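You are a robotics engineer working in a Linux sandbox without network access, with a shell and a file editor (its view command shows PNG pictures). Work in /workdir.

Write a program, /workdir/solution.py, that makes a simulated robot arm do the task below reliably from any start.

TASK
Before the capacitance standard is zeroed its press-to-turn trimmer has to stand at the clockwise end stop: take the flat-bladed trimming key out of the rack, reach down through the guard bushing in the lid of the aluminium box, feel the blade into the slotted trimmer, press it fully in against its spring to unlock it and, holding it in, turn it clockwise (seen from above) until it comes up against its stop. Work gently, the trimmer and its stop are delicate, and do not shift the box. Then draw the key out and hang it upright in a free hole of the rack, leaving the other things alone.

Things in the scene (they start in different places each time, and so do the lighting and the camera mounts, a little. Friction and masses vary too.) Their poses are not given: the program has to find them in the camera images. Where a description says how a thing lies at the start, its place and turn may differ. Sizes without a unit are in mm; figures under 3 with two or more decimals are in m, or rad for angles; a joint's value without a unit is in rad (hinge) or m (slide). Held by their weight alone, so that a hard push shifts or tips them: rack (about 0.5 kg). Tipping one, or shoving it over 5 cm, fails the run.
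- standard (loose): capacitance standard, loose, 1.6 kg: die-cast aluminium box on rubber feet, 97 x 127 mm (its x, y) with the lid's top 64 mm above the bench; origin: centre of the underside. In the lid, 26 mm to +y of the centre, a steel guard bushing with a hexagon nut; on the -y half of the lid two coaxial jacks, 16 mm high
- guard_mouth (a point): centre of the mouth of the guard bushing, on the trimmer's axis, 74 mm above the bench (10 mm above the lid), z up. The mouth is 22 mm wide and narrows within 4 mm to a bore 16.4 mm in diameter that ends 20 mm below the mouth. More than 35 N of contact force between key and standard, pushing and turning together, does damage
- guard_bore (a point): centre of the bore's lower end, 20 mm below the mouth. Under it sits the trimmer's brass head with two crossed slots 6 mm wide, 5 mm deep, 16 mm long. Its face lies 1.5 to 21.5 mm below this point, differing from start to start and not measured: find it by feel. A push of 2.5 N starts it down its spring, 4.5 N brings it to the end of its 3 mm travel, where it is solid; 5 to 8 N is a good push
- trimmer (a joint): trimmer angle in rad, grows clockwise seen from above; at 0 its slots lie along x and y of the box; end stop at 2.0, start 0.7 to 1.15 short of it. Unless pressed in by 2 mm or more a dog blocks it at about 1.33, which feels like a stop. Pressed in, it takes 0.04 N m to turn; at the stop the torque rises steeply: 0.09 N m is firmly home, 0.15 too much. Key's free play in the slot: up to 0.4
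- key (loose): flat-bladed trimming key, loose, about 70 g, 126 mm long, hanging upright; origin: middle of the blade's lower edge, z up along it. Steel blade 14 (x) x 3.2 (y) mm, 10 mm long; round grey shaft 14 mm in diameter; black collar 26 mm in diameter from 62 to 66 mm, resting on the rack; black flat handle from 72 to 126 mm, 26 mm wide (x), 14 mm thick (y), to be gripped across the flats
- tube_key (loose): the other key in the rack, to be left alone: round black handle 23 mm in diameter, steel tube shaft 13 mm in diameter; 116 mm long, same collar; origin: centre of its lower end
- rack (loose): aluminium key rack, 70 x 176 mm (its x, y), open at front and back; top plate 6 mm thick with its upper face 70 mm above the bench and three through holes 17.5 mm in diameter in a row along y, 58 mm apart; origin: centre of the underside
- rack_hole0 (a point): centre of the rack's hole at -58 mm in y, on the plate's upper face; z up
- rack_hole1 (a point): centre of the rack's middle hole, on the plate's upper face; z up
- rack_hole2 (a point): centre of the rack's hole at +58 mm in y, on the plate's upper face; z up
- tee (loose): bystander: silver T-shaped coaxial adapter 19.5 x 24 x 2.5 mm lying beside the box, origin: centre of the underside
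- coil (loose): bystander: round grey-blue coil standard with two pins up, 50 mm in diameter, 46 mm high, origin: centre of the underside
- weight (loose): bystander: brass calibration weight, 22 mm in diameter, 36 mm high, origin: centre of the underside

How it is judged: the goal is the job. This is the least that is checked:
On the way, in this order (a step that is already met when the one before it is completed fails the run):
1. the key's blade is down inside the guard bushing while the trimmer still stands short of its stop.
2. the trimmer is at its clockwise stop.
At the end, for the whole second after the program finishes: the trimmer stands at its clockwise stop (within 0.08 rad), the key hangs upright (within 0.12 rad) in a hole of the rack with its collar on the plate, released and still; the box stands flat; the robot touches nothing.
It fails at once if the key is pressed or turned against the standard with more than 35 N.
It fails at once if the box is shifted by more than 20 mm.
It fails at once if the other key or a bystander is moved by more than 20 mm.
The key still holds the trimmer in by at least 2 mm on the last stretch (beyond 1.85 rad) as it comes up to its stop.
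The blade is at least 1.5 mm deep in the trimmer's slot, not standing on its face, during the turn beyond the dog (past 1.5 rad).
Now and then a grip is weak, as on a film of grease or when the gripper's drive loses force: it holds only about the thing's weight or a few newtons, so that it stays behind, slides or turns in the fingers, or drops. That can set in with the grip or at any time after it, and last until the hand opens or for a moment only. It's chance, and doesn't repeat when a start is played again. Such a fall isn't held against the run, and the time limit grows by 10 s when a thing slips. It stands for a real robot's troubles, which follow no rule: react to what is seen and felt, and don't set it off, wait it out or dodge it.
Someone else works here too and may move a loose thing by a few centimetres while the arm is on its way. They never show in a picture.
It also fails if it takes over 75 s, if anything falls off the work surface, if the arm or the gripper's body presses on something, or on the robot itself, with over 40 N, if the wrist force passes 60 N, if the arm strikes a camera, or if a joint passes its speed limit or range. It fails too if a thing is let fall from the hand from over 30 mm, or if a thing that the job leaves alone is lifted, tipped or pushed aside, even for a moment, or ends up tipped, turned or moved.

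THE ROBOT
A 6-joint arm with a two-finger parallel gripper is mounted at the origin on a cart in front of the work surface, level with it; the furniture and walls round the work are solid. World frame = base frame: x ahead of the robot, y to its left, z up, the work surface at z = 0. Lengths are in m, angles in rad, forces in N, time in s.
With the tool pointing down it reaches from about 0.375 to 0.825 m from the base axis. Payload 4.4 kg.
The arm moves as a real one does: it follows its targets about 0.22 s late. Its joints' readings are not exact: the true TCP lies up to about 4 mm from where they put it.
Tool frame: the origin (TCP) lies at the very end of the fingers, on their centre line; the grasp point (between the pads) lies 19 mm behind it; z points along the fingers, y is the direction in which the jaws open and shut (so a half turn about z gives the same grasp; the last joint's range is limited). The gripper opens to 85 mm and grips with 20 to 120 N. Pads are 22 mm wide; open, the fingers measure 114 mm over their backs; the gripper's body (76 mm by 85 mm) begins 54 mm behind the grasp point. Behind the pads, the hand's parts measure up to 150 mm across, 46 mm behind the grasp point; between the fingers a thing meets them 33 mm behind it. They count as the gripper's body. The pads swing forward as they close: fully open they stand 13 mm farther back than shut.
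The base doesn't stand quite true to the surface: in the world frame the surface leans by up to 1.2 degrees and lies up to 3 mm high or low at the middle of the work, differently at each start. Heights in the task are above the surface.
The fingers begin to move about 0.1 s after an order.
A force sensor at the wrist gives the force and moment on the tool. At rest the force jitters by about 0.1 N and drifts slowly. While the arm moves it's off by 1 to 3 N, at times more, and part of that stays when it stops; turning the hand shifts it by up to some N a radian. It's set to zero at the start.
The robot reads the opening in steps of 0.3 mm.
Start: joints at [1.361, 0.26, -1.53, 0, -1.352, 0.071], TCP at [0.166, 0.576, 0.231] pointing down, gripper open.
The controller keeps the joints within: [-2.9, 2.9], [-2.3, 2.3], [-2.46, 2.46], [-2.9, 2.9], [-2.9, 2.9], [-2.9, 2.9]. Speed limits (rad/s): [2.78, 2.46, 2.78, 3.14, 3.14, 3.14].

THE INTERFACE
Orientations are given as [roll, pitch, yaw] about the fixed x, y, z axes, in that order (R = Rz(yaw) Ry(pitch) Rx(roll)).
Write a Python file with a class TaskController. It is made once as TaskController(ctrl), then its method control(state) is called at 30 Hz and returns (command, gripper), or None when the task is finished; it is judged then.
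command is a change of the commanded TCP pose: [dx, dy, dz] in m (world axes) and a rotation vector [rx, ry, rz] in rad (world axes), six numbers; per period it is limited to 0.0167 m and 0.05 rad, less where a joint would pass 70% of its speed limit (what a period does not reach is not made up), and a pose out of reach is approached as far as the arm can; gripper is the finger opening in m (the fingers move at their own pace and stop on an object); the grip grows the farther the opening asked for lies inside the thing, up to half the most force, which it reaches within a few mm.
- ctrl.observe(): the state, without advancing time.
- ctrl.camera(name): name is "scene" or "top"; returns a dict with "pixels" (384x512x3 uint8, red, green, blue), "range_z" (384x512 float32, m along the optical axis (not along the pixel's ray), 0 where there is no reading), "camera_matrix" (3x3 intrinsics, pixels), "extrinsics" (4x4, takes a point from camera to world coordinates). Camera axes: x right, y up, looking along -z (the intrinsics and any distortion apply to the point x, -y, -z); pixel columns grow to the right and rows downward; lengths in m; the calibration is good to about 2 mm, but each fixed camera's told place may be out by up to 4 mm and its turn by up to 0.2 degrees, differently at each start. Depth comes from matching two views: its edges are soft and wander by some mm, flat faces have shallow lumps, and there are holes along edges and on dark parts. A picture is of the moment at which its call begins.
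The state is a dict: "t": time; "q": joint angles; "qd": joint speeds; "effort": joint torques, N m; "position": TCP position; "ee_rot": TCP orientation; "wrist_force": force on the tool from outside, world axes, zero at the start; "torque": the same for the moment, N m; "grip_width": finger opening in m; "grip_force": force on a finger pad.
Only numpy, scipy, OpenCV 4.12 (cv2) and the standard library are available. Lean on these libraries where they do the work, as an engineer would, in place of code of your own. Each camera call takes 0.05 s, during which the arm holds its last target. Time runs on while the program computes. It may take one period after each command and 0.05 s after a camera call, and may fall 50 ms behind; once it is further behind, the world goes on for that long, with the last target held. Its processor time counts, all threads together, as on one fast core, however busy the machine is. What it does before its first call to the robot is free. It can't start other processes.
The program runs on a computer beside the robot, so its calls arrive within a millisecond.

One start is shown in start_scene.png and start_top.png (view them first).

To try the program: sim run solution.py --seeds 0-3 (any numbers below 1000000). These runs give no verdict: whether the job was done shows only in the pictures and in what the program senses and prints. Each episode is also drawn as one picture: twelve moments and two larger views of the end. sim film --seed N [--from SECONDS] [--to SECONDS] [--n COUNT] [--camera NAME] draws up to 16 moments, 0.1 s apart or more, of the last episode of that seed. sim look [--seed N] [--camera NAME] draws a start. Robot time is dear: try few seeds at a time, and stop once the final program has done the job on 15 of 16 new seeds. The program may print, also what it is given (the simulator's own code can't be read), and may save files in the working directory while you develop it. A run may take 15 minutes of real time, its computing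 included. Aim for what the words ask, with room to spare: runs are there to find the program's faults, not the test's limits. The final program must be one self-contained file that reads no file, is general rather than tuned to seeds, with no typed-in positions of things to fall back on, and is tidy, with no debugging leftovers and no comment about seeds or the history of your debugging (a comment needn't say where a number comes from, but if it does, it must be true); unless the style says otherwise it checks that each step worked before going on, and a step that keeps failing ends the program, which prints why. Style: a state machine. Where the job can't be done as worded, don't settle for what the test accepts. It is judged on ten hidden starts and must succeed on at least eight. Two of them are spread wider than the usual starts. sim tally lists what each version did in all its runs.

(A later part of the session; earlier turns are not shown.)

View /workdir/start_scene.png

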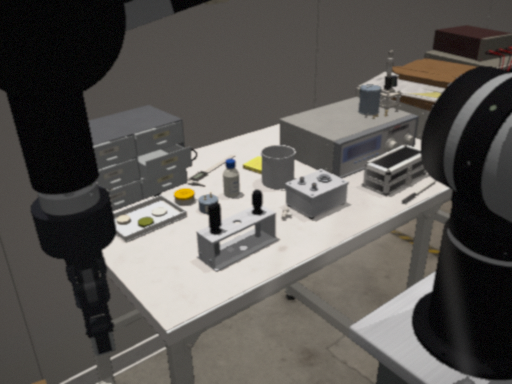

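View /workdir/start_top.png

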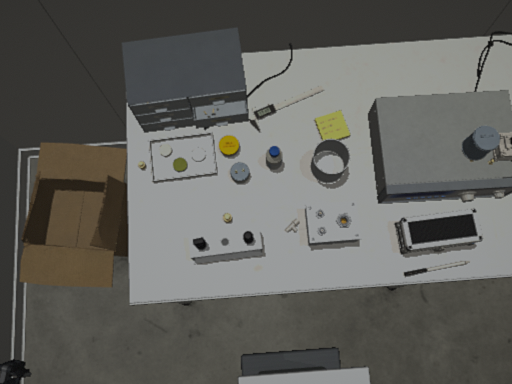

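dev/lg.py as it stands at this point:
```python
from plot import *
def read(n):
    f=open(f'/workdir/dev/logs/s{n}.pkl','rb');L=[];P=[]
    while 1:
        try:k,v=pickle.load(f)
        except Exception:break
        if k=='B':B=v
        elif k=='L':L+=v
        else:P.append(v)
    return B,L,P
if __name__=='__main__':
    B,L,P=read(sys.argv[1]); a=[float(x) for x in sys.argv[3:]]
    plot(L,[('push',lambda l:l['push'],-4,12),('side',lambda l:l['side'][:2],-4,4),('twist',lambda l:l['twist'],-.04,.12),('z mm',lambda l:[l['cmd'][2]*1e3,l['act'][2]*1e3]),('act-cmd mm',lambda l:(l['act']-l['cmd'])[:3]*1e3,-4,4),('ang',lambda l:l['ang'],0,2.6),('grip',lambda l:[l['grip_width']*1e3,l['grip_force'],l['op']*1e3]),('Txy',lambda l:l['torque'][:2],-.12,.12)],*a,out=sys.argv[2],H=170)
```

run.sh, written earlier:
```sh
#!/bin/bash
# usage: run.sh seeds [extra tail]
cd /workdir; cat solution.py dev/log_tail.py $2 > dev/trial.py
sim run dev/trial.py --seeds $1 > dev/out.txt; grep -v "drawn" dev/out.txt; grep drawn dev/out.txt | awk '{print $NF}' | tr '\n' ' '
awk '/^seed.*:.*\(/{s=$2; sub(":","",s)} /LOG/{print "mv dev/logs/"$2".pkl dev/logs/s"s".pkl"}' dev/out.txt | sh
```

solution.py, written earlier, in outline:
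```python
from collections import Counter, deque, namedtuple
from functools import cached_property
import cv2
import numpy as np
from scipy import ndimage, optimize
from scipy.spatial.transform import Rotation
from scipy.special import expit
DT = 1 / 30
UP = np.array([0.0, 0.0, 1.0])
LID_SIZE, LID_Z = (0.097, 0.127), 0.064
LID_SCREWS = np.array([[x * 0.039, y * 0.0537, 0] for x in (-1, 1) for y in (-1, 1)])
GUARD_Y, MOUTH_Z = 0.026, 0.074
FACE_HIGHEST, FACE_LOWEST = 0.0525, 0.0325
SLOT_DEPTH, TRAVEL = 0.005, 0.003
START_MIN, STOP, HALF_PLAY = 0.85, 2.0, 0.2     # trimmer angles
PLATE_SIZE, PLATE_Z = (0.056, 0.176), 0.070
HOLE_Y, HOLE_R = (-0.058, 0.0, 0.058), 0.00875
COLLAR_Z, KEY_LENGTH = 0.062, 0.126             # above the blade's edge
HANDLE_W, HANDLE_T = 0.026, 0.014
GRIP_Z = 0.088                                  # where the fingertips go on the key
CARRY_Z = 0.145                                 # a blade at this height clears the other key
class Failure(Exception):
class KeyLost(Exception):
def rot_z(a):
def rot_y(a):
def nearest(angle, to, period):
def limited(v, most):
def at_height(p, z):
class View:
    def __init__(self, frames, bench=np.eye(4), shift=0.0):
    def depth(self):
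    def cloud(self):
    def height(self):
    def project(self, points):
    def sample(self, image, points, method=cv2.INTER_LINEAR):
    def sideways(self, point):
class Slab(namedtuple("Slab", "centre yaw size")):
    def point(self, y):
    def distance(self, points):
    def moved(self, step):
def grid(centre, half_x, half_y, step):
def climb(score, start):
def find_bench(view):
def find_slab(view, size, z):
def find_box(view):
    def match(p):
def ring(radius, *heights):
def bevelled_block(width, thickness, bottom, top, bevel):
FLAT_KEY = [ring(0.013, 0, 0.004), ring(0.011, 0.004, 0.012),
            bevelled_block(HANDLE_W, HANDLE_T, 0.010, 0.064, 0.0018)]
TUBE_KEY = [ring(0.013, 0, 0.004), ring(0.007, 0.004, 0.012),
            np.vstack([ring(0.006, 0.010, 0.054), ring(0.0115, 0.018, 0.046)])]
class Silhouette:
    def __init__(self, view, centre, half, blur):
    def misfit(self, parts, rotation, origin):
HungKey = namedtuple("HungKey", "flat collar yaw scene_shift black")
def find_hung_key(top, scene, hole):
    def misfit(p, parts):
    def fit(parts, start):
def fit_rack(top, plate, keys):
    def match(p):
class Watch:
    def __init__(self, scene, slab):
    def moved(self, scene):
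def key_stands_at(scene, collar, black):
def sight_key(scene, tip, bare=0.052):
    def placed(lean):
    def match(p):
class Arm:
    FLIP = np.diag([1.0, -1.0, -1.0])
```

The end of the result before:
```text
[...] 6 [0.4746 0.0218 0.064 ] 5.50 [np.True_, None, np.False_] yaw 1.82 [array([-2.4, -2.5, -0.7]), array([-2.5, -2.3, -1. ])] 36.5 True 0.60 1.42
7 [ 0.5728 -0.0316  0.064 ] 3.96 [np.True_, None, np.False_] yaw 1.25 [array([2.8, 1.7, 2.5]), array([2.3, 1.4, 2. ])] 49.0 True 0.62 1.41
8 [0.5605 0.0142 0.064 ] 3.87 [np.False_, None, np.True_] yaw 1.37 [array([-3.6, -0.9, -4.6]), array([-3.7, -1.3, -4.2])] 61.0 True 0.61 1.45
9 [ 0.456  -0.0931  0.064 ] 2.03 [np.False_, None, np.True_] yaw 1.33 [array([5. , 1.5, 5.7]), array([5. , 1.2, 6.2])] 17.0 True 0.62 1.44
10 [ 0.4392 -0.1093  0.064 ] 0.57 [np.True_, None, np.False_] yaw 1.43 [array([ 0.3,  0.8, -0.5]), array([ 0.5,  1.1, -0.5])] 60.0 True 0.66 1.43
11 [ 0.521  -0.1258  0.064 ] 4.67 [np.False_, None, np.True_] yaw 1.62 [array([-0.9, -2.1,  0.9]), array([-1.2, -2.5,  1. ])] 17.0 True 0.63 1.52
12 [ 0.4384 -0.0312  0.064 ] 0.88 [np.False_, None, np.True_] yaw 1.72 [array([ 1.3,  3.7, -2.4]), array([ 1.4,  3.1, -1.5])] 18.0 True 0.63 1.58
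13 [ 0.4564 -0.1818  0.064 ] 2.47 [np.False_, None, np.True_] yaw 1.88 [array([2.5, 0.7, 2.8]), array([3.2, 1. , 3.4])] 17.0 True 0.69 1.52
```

```bash
cd /workdir/dev; ./run.sh 0-2; python3 lg.py 0 o.png; python3 lg.py 1 o2.png
```

View /workdir/dev/o.png

View /workdir/dev/o2.png

```text
seed 0: ran (55.32 s, 0.97 s of it while the program computed)
  peaks (forces smoothed over 0.04 s; joint_speed as a share of its limit): {'wrist_N': 13.73, 'joint_speed': 0.41}
  printed:
    LOG r30610
       sight -2.0 2.2 -0.000
    41.4 s, aim_rack: the rack has been moved
       sight 1.0 2.4 -0.000
    Done: the trimmer is at its stop and the key hangs in the rack.
seed 1: ran (20.34 s, 2.59 s of it while the program computed)
  peaks (forces smoothed over 0.04 s; joint_speed as a share of its limit): {'wrist_N': 0.9, 'joint_speed': 0.41}
  printed:
    LOG r71103
    11.8 s, pick: the fingers did not close on the handle's flats
    14.5 s, survey: the rack with the tube key is not to be seen
    15.2 s, survey: the rack with the tube key is not to be seen
    15.9 s, survey: the rack with the tube key is not to be seen
    16.6 s, survey: the rack with the tube key is not to be seen
    17.6 s, survey: the rack with the tube key is not to be seen
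    18.4 s, survey: the rack with the tube key is not to be seen
    Giving up in state 'survey': 'survey' keeps failing (the rack with the tube key is not to be seen).
seed 2: ran (75.58 s, 0.47 s of it while the program computed)
  peaks (forces smoothed over 0.04 s; joint_speed as a share of its limit): {'wrist_N': 13.52, 'joint_speed': 0.41}
  printed:
    LOG r53168
       sight -2.1 -0.2 0.007
    27.5 s, press: the push does not build up: the grip is weak
       sight -4.1 -8.4 0.145
    36.5 s, turn: blocked short of the stop
       sight -2.1 -16.4 0.023
    47.6 s, turn: the push has faded: the key slides in the fingers
       sight -10.7 -19.2 -0.044
    55.7 s, turn: blocked short of the stop
       sight -6.6 -18.7 -0.106
    63.4 s, turn: blocked short of the stop
       sight -9.2 -18.8 -0.090
    71.1 s, turn: blocked short of the stop
       sight -7.8 -18.5 -0.133
    Giving up in state 'regrip': 'enter' keeps failing (blocked short of the stop).
3 run
/workdir/pics/film_23_0.png /workdir/pics/film_23_1.png /workdir/pics/film_23_2.png
```

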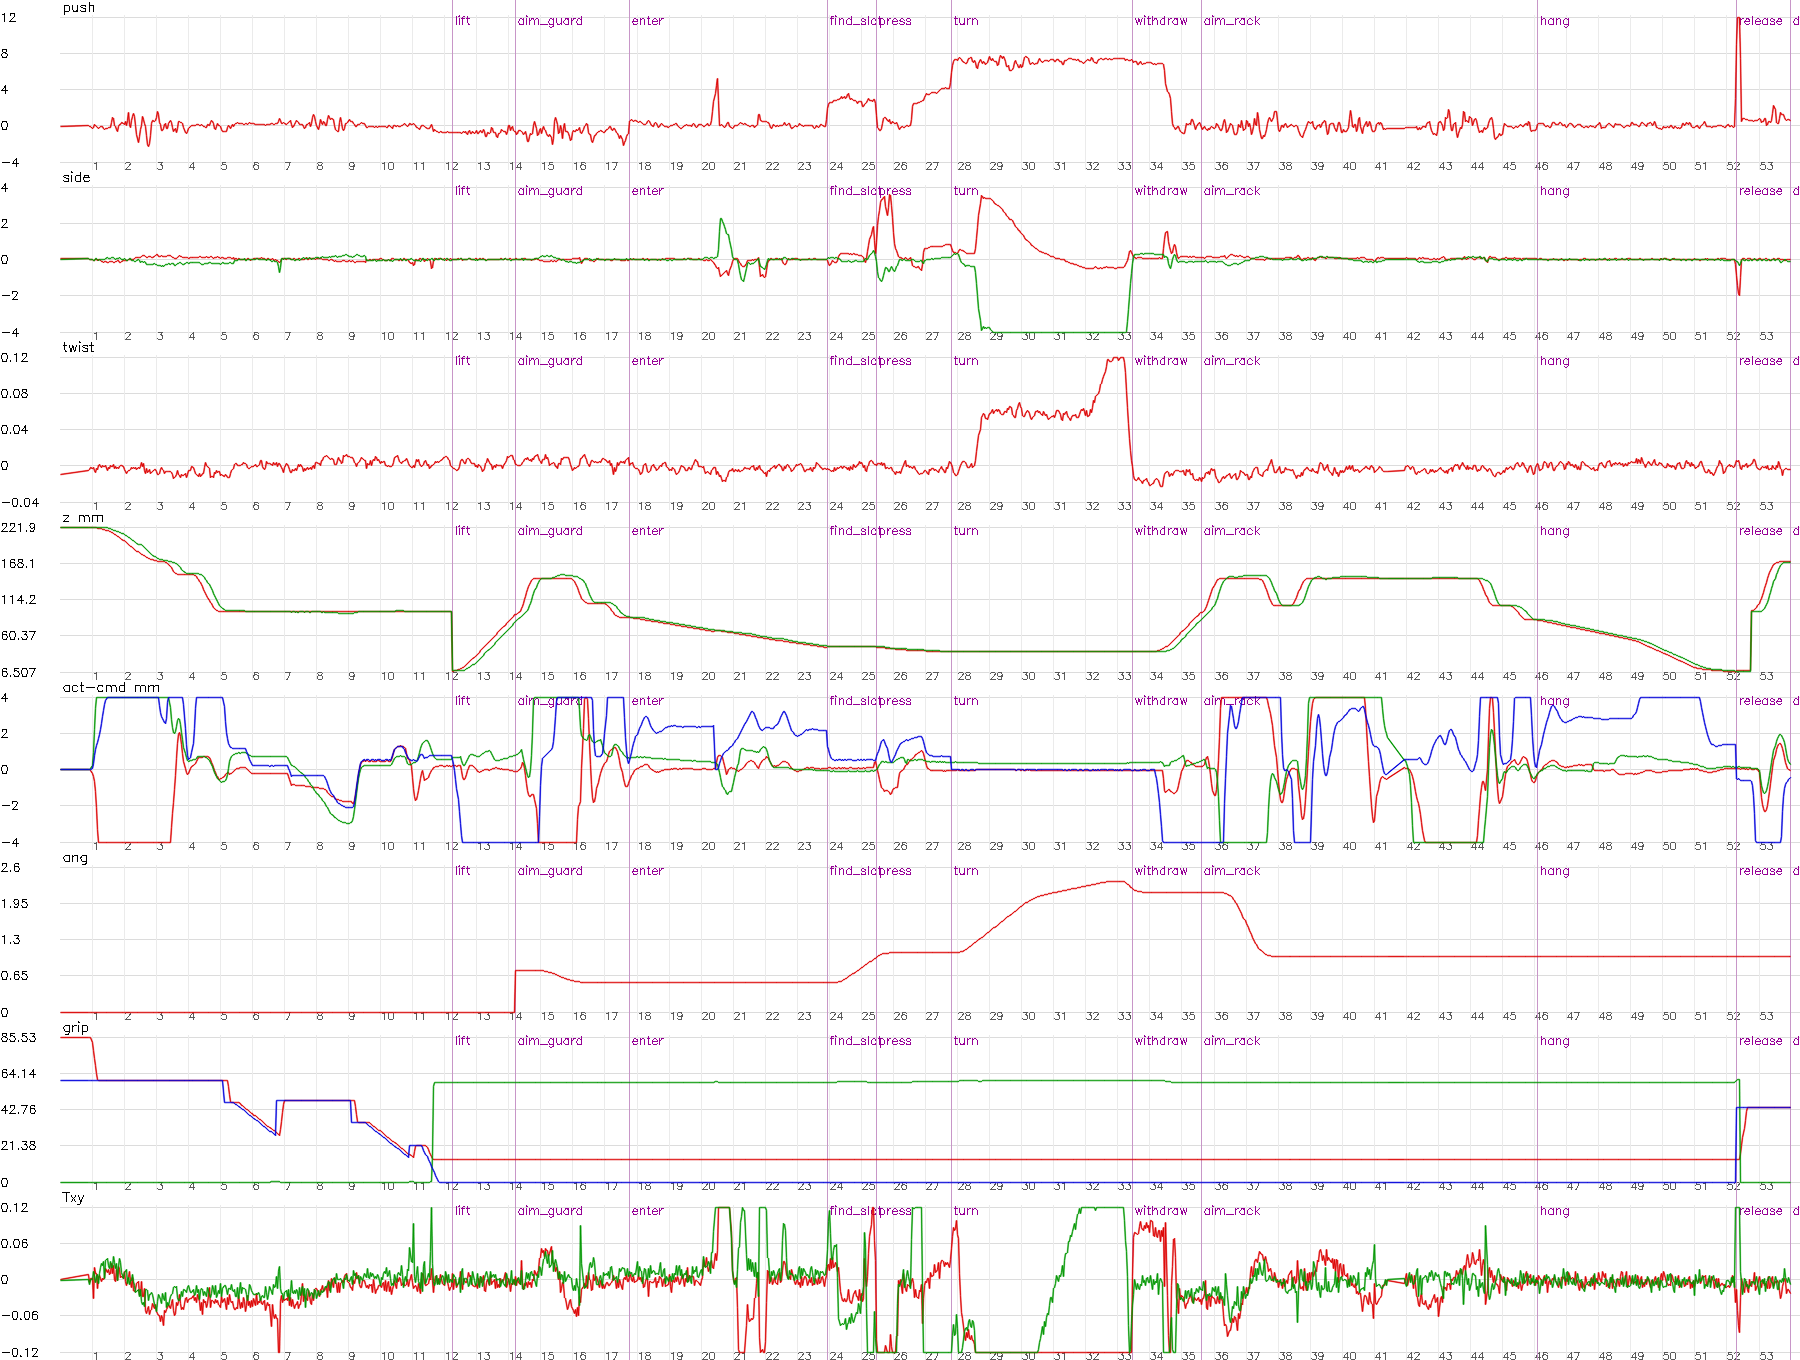

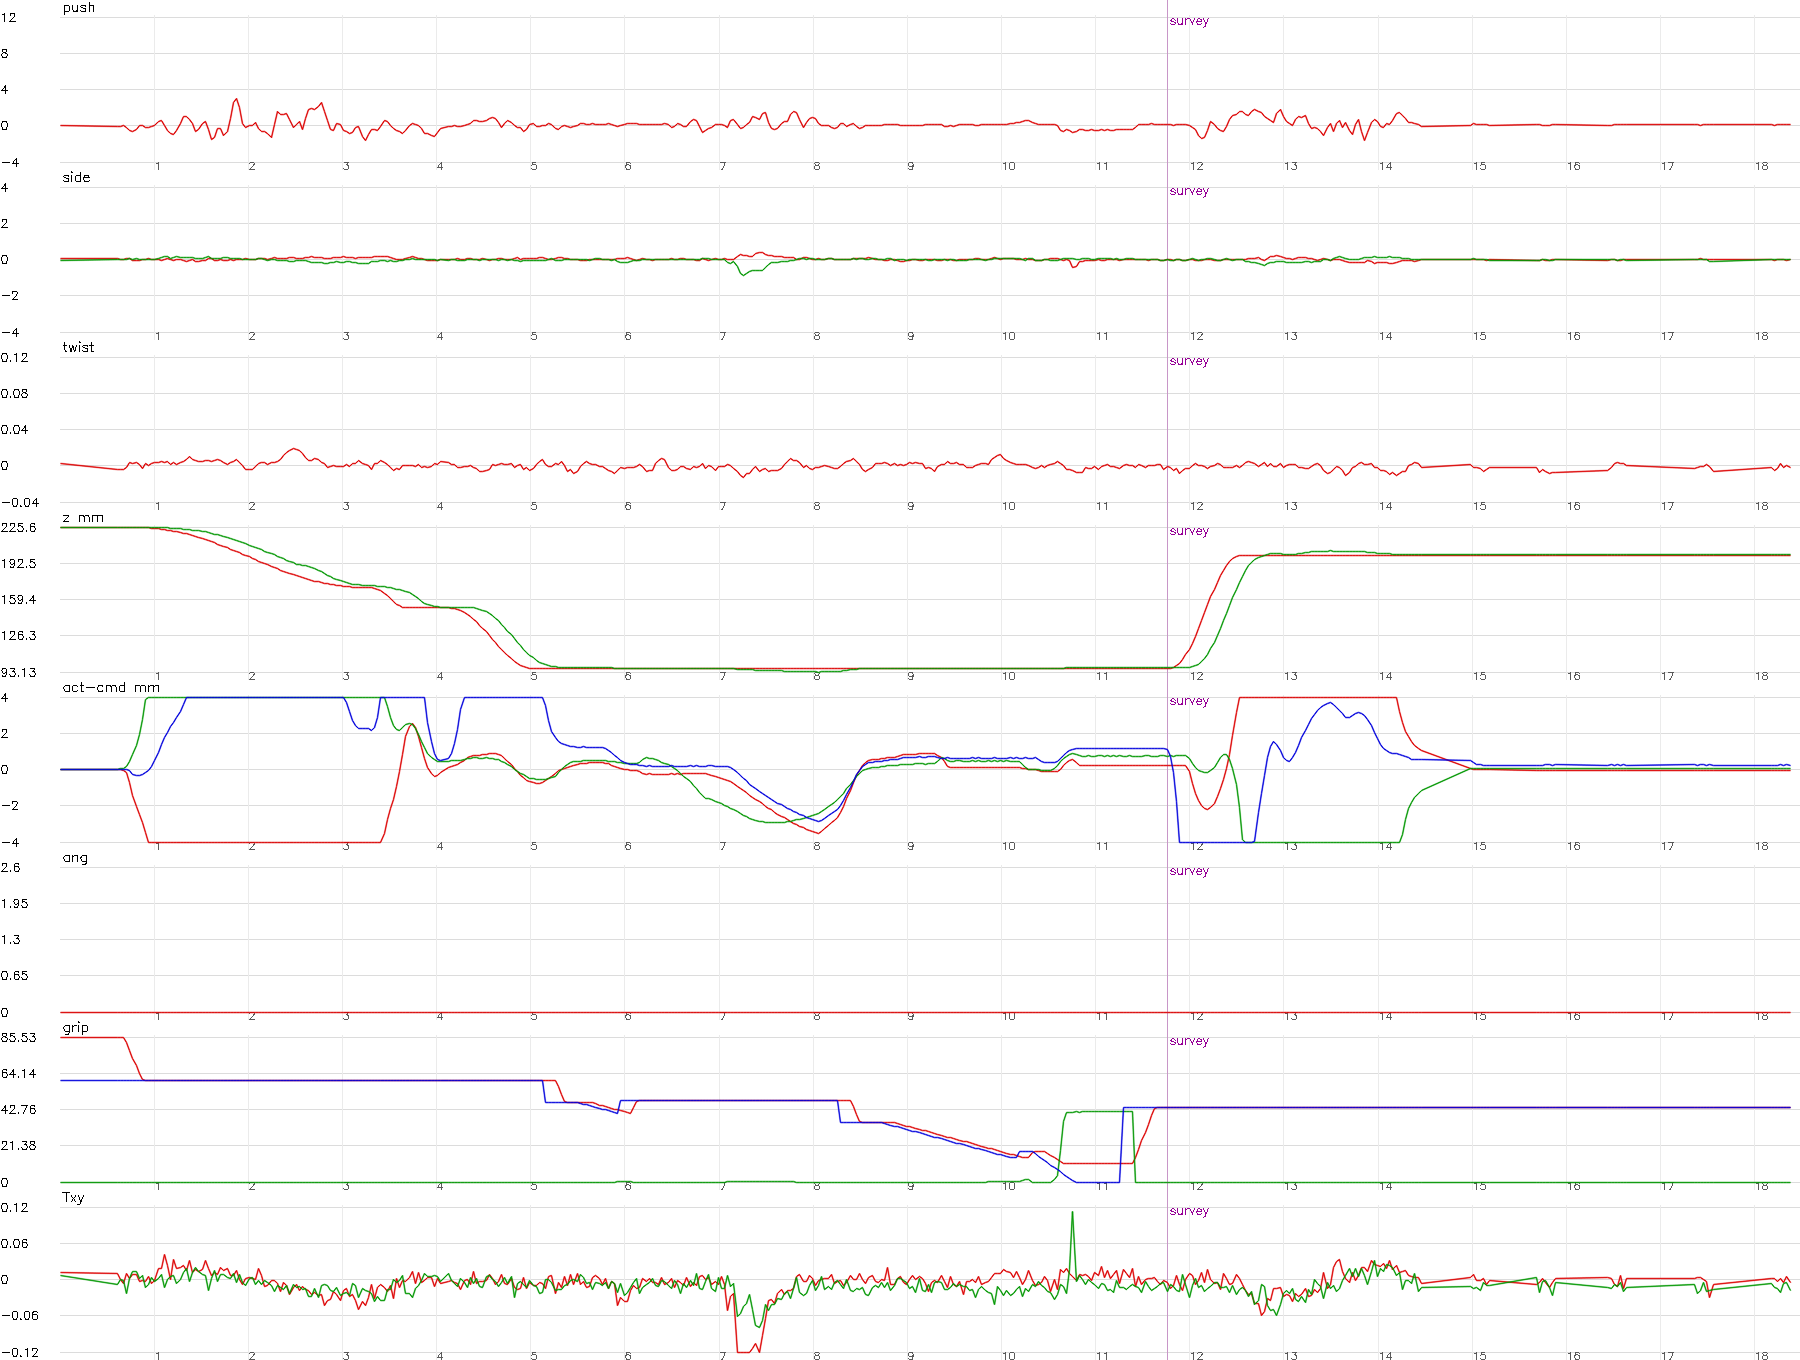

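```bash
cd /workdir/dev; python3 lg.py 2 o.png 4 48; cat > t6.py <<'E'
from lg import *
sys.path.insert(0,'/workdir')
from solution import *
for n,a,b in((1,5.65,6.2),(0,6.45,6.95),(0,10.5,11.1)):
    B,L,P=read(n)
    for l in L:
        if a<l['t']<b: print('%.2f w %.1f op %.1f gf %.2f'%(l['t'],l['grip_width']*1e3,l['op']*1e3,l['grip_force']),(l['torque']*1e3).round(0))
    print()
B,L,P=read(1); t=[p for p in P if p[1]=='top']; s=[p for p in P if p[1]=='scene']
B0,L0,P0=read(0); t0=[p for p in P0 if p[1]=='top']; s0=[p for p in P0 if p[1]=='scene']
cv2.imwrite('o2.png',np.vstack([np.hstack([t[-1][4]['pixels'],s[-1][4]['pixels']]),np.hstack([t0[-1][4]['pixels'],s0[3][4]['pixels']])])[...,::-1])
top=View([p[4] for p in t[-3:]],B); print(find_slab(top,PLATE_SIZE,PLATE_Z))
top=View([p[4] for p in t0[:3]],B0); pl=find_slab(top,PLATE_SIZE,PLATE_Z); w=Watch(View([s0[0][4]],B0),pl)
for p in s0: print(p[0],np.mean(View([p[4]],B0).depth[w.pixels]-w.depth>.02))
E
python3 t6.py
```

View /workdir/dev/o.png

View /workdir/dev/o2.png

```text
5.66 w 46.7 op 44.5 gf 0.00 [  3. -16.  -3.]
5.69 w 46.0 op 44.0 gf 0.00 [ 7. -5.  4.]
5.72 w 45.4 op 43.5 gf 0.00 [ 2. -6. -2.]
5.76 w 45.1 op 43.0 gf 0.00 [ -8. -10.  -6.]
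5.79 w 44.5 op 42.5 gf 0.00 [  2.  -4. -14.]
5.83 w 44.2 op 42.0 gf 0.00 [-16. -15.  -2.]
5.86 w 43.5 op 41.5 gf 0.00 [-4. -3. -8.]
5.89 w 42.9 op 41.0 gf 0.00 [ -7.  -7. -14.]
5.92 w 42.6 op 40.5 gf 0.08 [-42. -22.   1.]
5.96 w 42.0 op 48.0 gf 0.08 [-30.  -7.  12.]
5.99 w 41.7 op 48.0 gf 0.09 [-37. -27. -11.]
6.03 w 41.1 op 48.0 gf 0.09 [-36. -22. -10.]
6.06 w 40.4 op 48.0 gf 0.07 [-19. -12.  -0.]
6.09 w 44.2 op 48.0 gf 0.00 [-10.  -4.  12.]
6.12 w 47.6 op 48.0 gf 0.00 [-15.   2.  -8.]
6.16 w 47.9 op 48.0 gf 0.00 [-13. -23.  -2.]
6.19 w 47.9 op 48.0 gf 0.00 [  1. -13.  -8.]

6.48 w 33.0 op 31.0 gf 0.00 [-39. -33. -17.]
6.52 w 32.7 op 30.5 gf 0.00 [-43. -25.  -5.]
6.55 w 32.0 op 30.0 gf 0.00 [-42. -12.  -8.]
6.58 w 31.4 op 29.5 gf 0.05 [-78. -20.  -1.]
6.62 w 31.1 op 29.0 gf 0.02 [-42. -25. -18.]
6.65 w 30.5 op 28.5 gf 0.09 [-57.  -9.   7.]
6.68 w 30.2 op 28.0 gf 0.09 [-65. -13. -16.]
6.72 w 29.5 op 27.5 gf 0.08 [-57. -12.  -1.]
6.75 w 28.9 op 48.0 gf 0.10 [-64.   4. -11.]
6.78 w 28.6 op 48.0 gf 0.09 [-64. -16.  -9.]
6.82 w 28.0 op 48.0 gf 0.30 [-149.   13.   -4.]
6.85 w 27.7 op 48.0 gf 0.41 [-195.   22.    2.]
6.88 w 31.1 op 48.0 gf 0.00 [-37. -15. -21.]
6.92 w 35.8 op 48.0 gf 0.00 [-27. -23. -19.]

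10.52 w 22.1 op 20.0 gf 0.00 [1. 9. 6.]
10.55 w 21.5 op 19.5 gf 0.00 [-3. 12. -7.]
10.58 w 21.1 op 19.0 gf 0.00 [ 4.  8. -2.]
10.62 w 20.5 op 18.5 gf 0.00 [1. 6. 5.]
10.65 w 19.9 op 18.0 gf 0.00 [-11.  24.   2.]
10.68 w 19.6 op 17.5 gf 0.00 [-9.  7. -1.]
10.72 w 19.0 op 17.0 gf 0.00 [ -5. -14.  -4.]
10.75 w 18.7 op 16.5 gf 0.00 [-9. -2. 11.]
10.78 w 18.0 op 16.0 gf 0.00 [-10.   5.   3.]
10.82 w 17.4 op 15.5 gf 0.00 [-8. -4.  7.]
10.85 w 17.1 op 15.0 gf 0.00 [  0.  17. -15.]
10.88 w 16.5 op 14.5 gf 0.00 [-12.  14.   1.]
10.92 w 16.2 op 21.4 gf 0.11 [-3. 53. -5.]
10.95 w 15.6 op 21.4 gf 0.08 [ 8. 29. -3.]
10.98 w 14.9 op 21.4 gf 0.08 [ -6.  28. -14.]
11.02 w 14.6 op 21.4 gf 0.19 [-15.  93.   8.]
11.05 w 18.0 op 21.4 gf 0.00 [-11.   6. -11.]
11.08 w 21.1 op 21.4 gf 0.00 [-9. -5. 11.]

Slab(centre=array([0.48620921, 0.21698933, 0.07      ]), yaw=np.float64(-0.06063859965750981), size=(0.056, 0.176))
survey 0.0
pick 0.006818181818181818
aim_guard 0.05227272727272727
aim_rack 0.07424242424242425
aim_rack 0.07575757575757576
aim_rack 0.05909090909090909
release 0.021212121212121213
```

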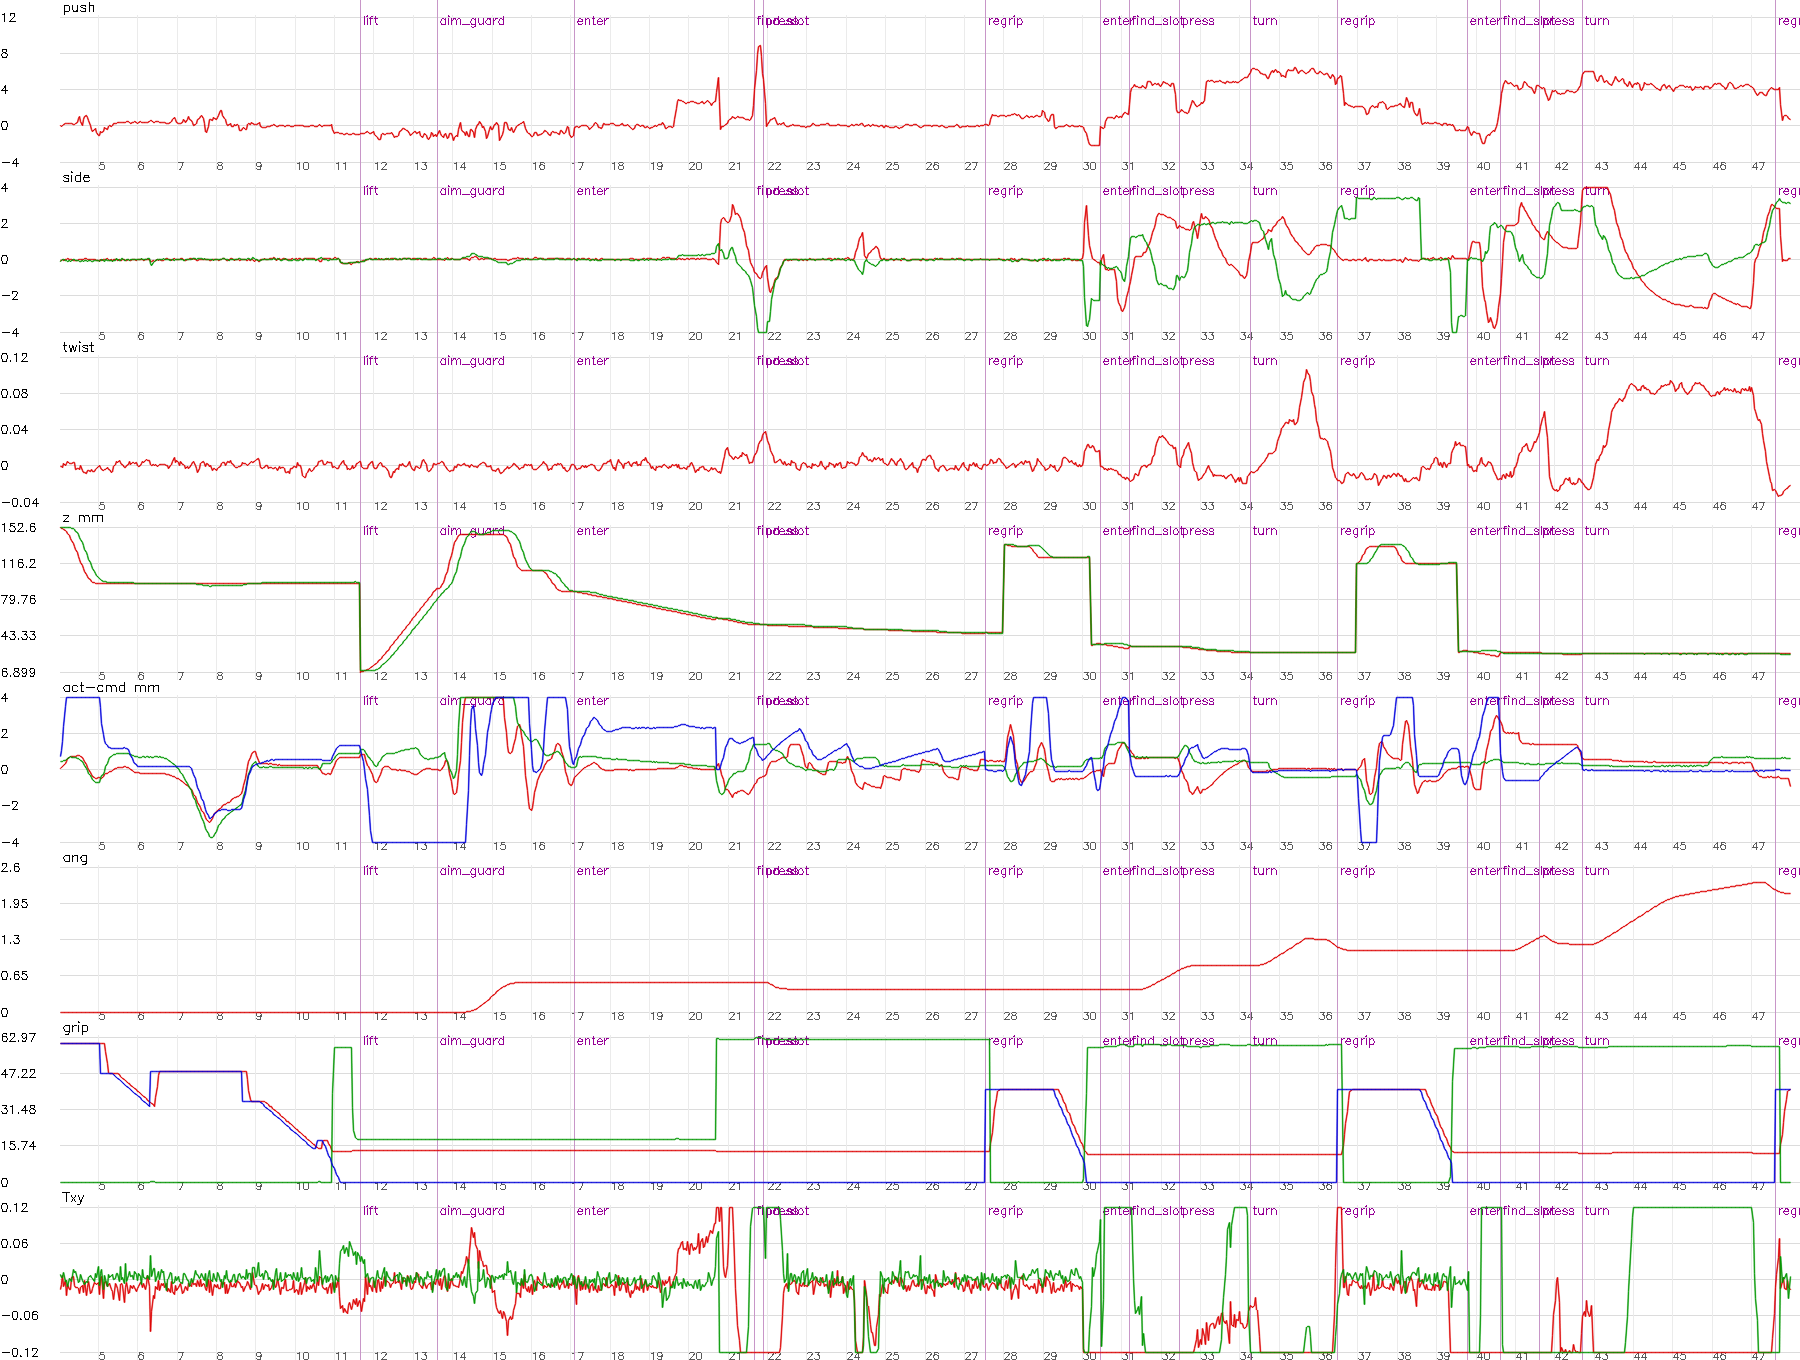

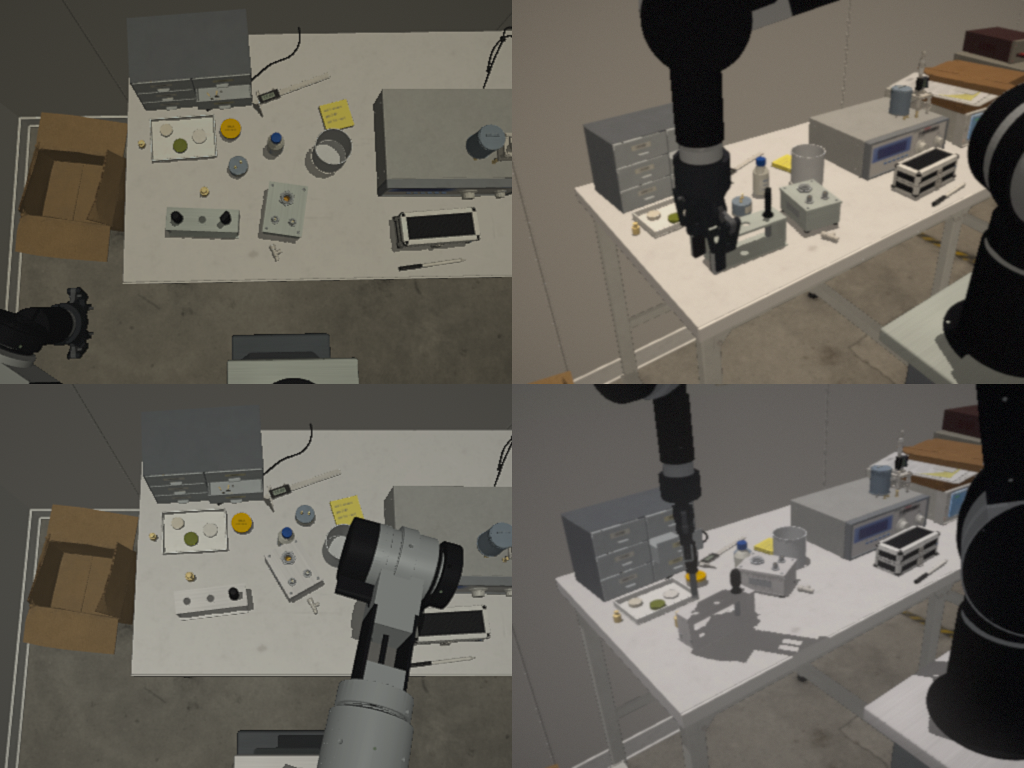

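```bash
cd /workdir/dev; cat > crop.py <<'E'
from lg import *
sys.path.insert(0,'/workdir')
from solution import *
rows=[]
for n in sys.argv[1:]:
    B,L,P=read(n); row=[]
    for p in P:
        if p[1]=='scene' and p[3] is not None and p[0]!='survey':
            v=View([p[4]],B); u,w=v.project(at_height(p[3],.11)).round().astype(int)
            im=cv2.resize(np.pad(p[4]['pixels'],((60,60),(60,60),(0,0)))[w+10:w+100,u+35:u+85,::-1],None,fx=4,fy=4,interpolation=cv2.INTER_CUBIC); cv2.putText(im,'%s %.0f'%(p[0],p[2]),(2,14),0,.5,(0,0,255)); row.append(im)
    row=(row+[row[0]*0]*10)[:10]; rows.append(np.hstack(row))
cv2.imwrite('o.png',np.vstack(rows))
E
python3 crop.py 0 2
```

View /workdir/dev/o.png

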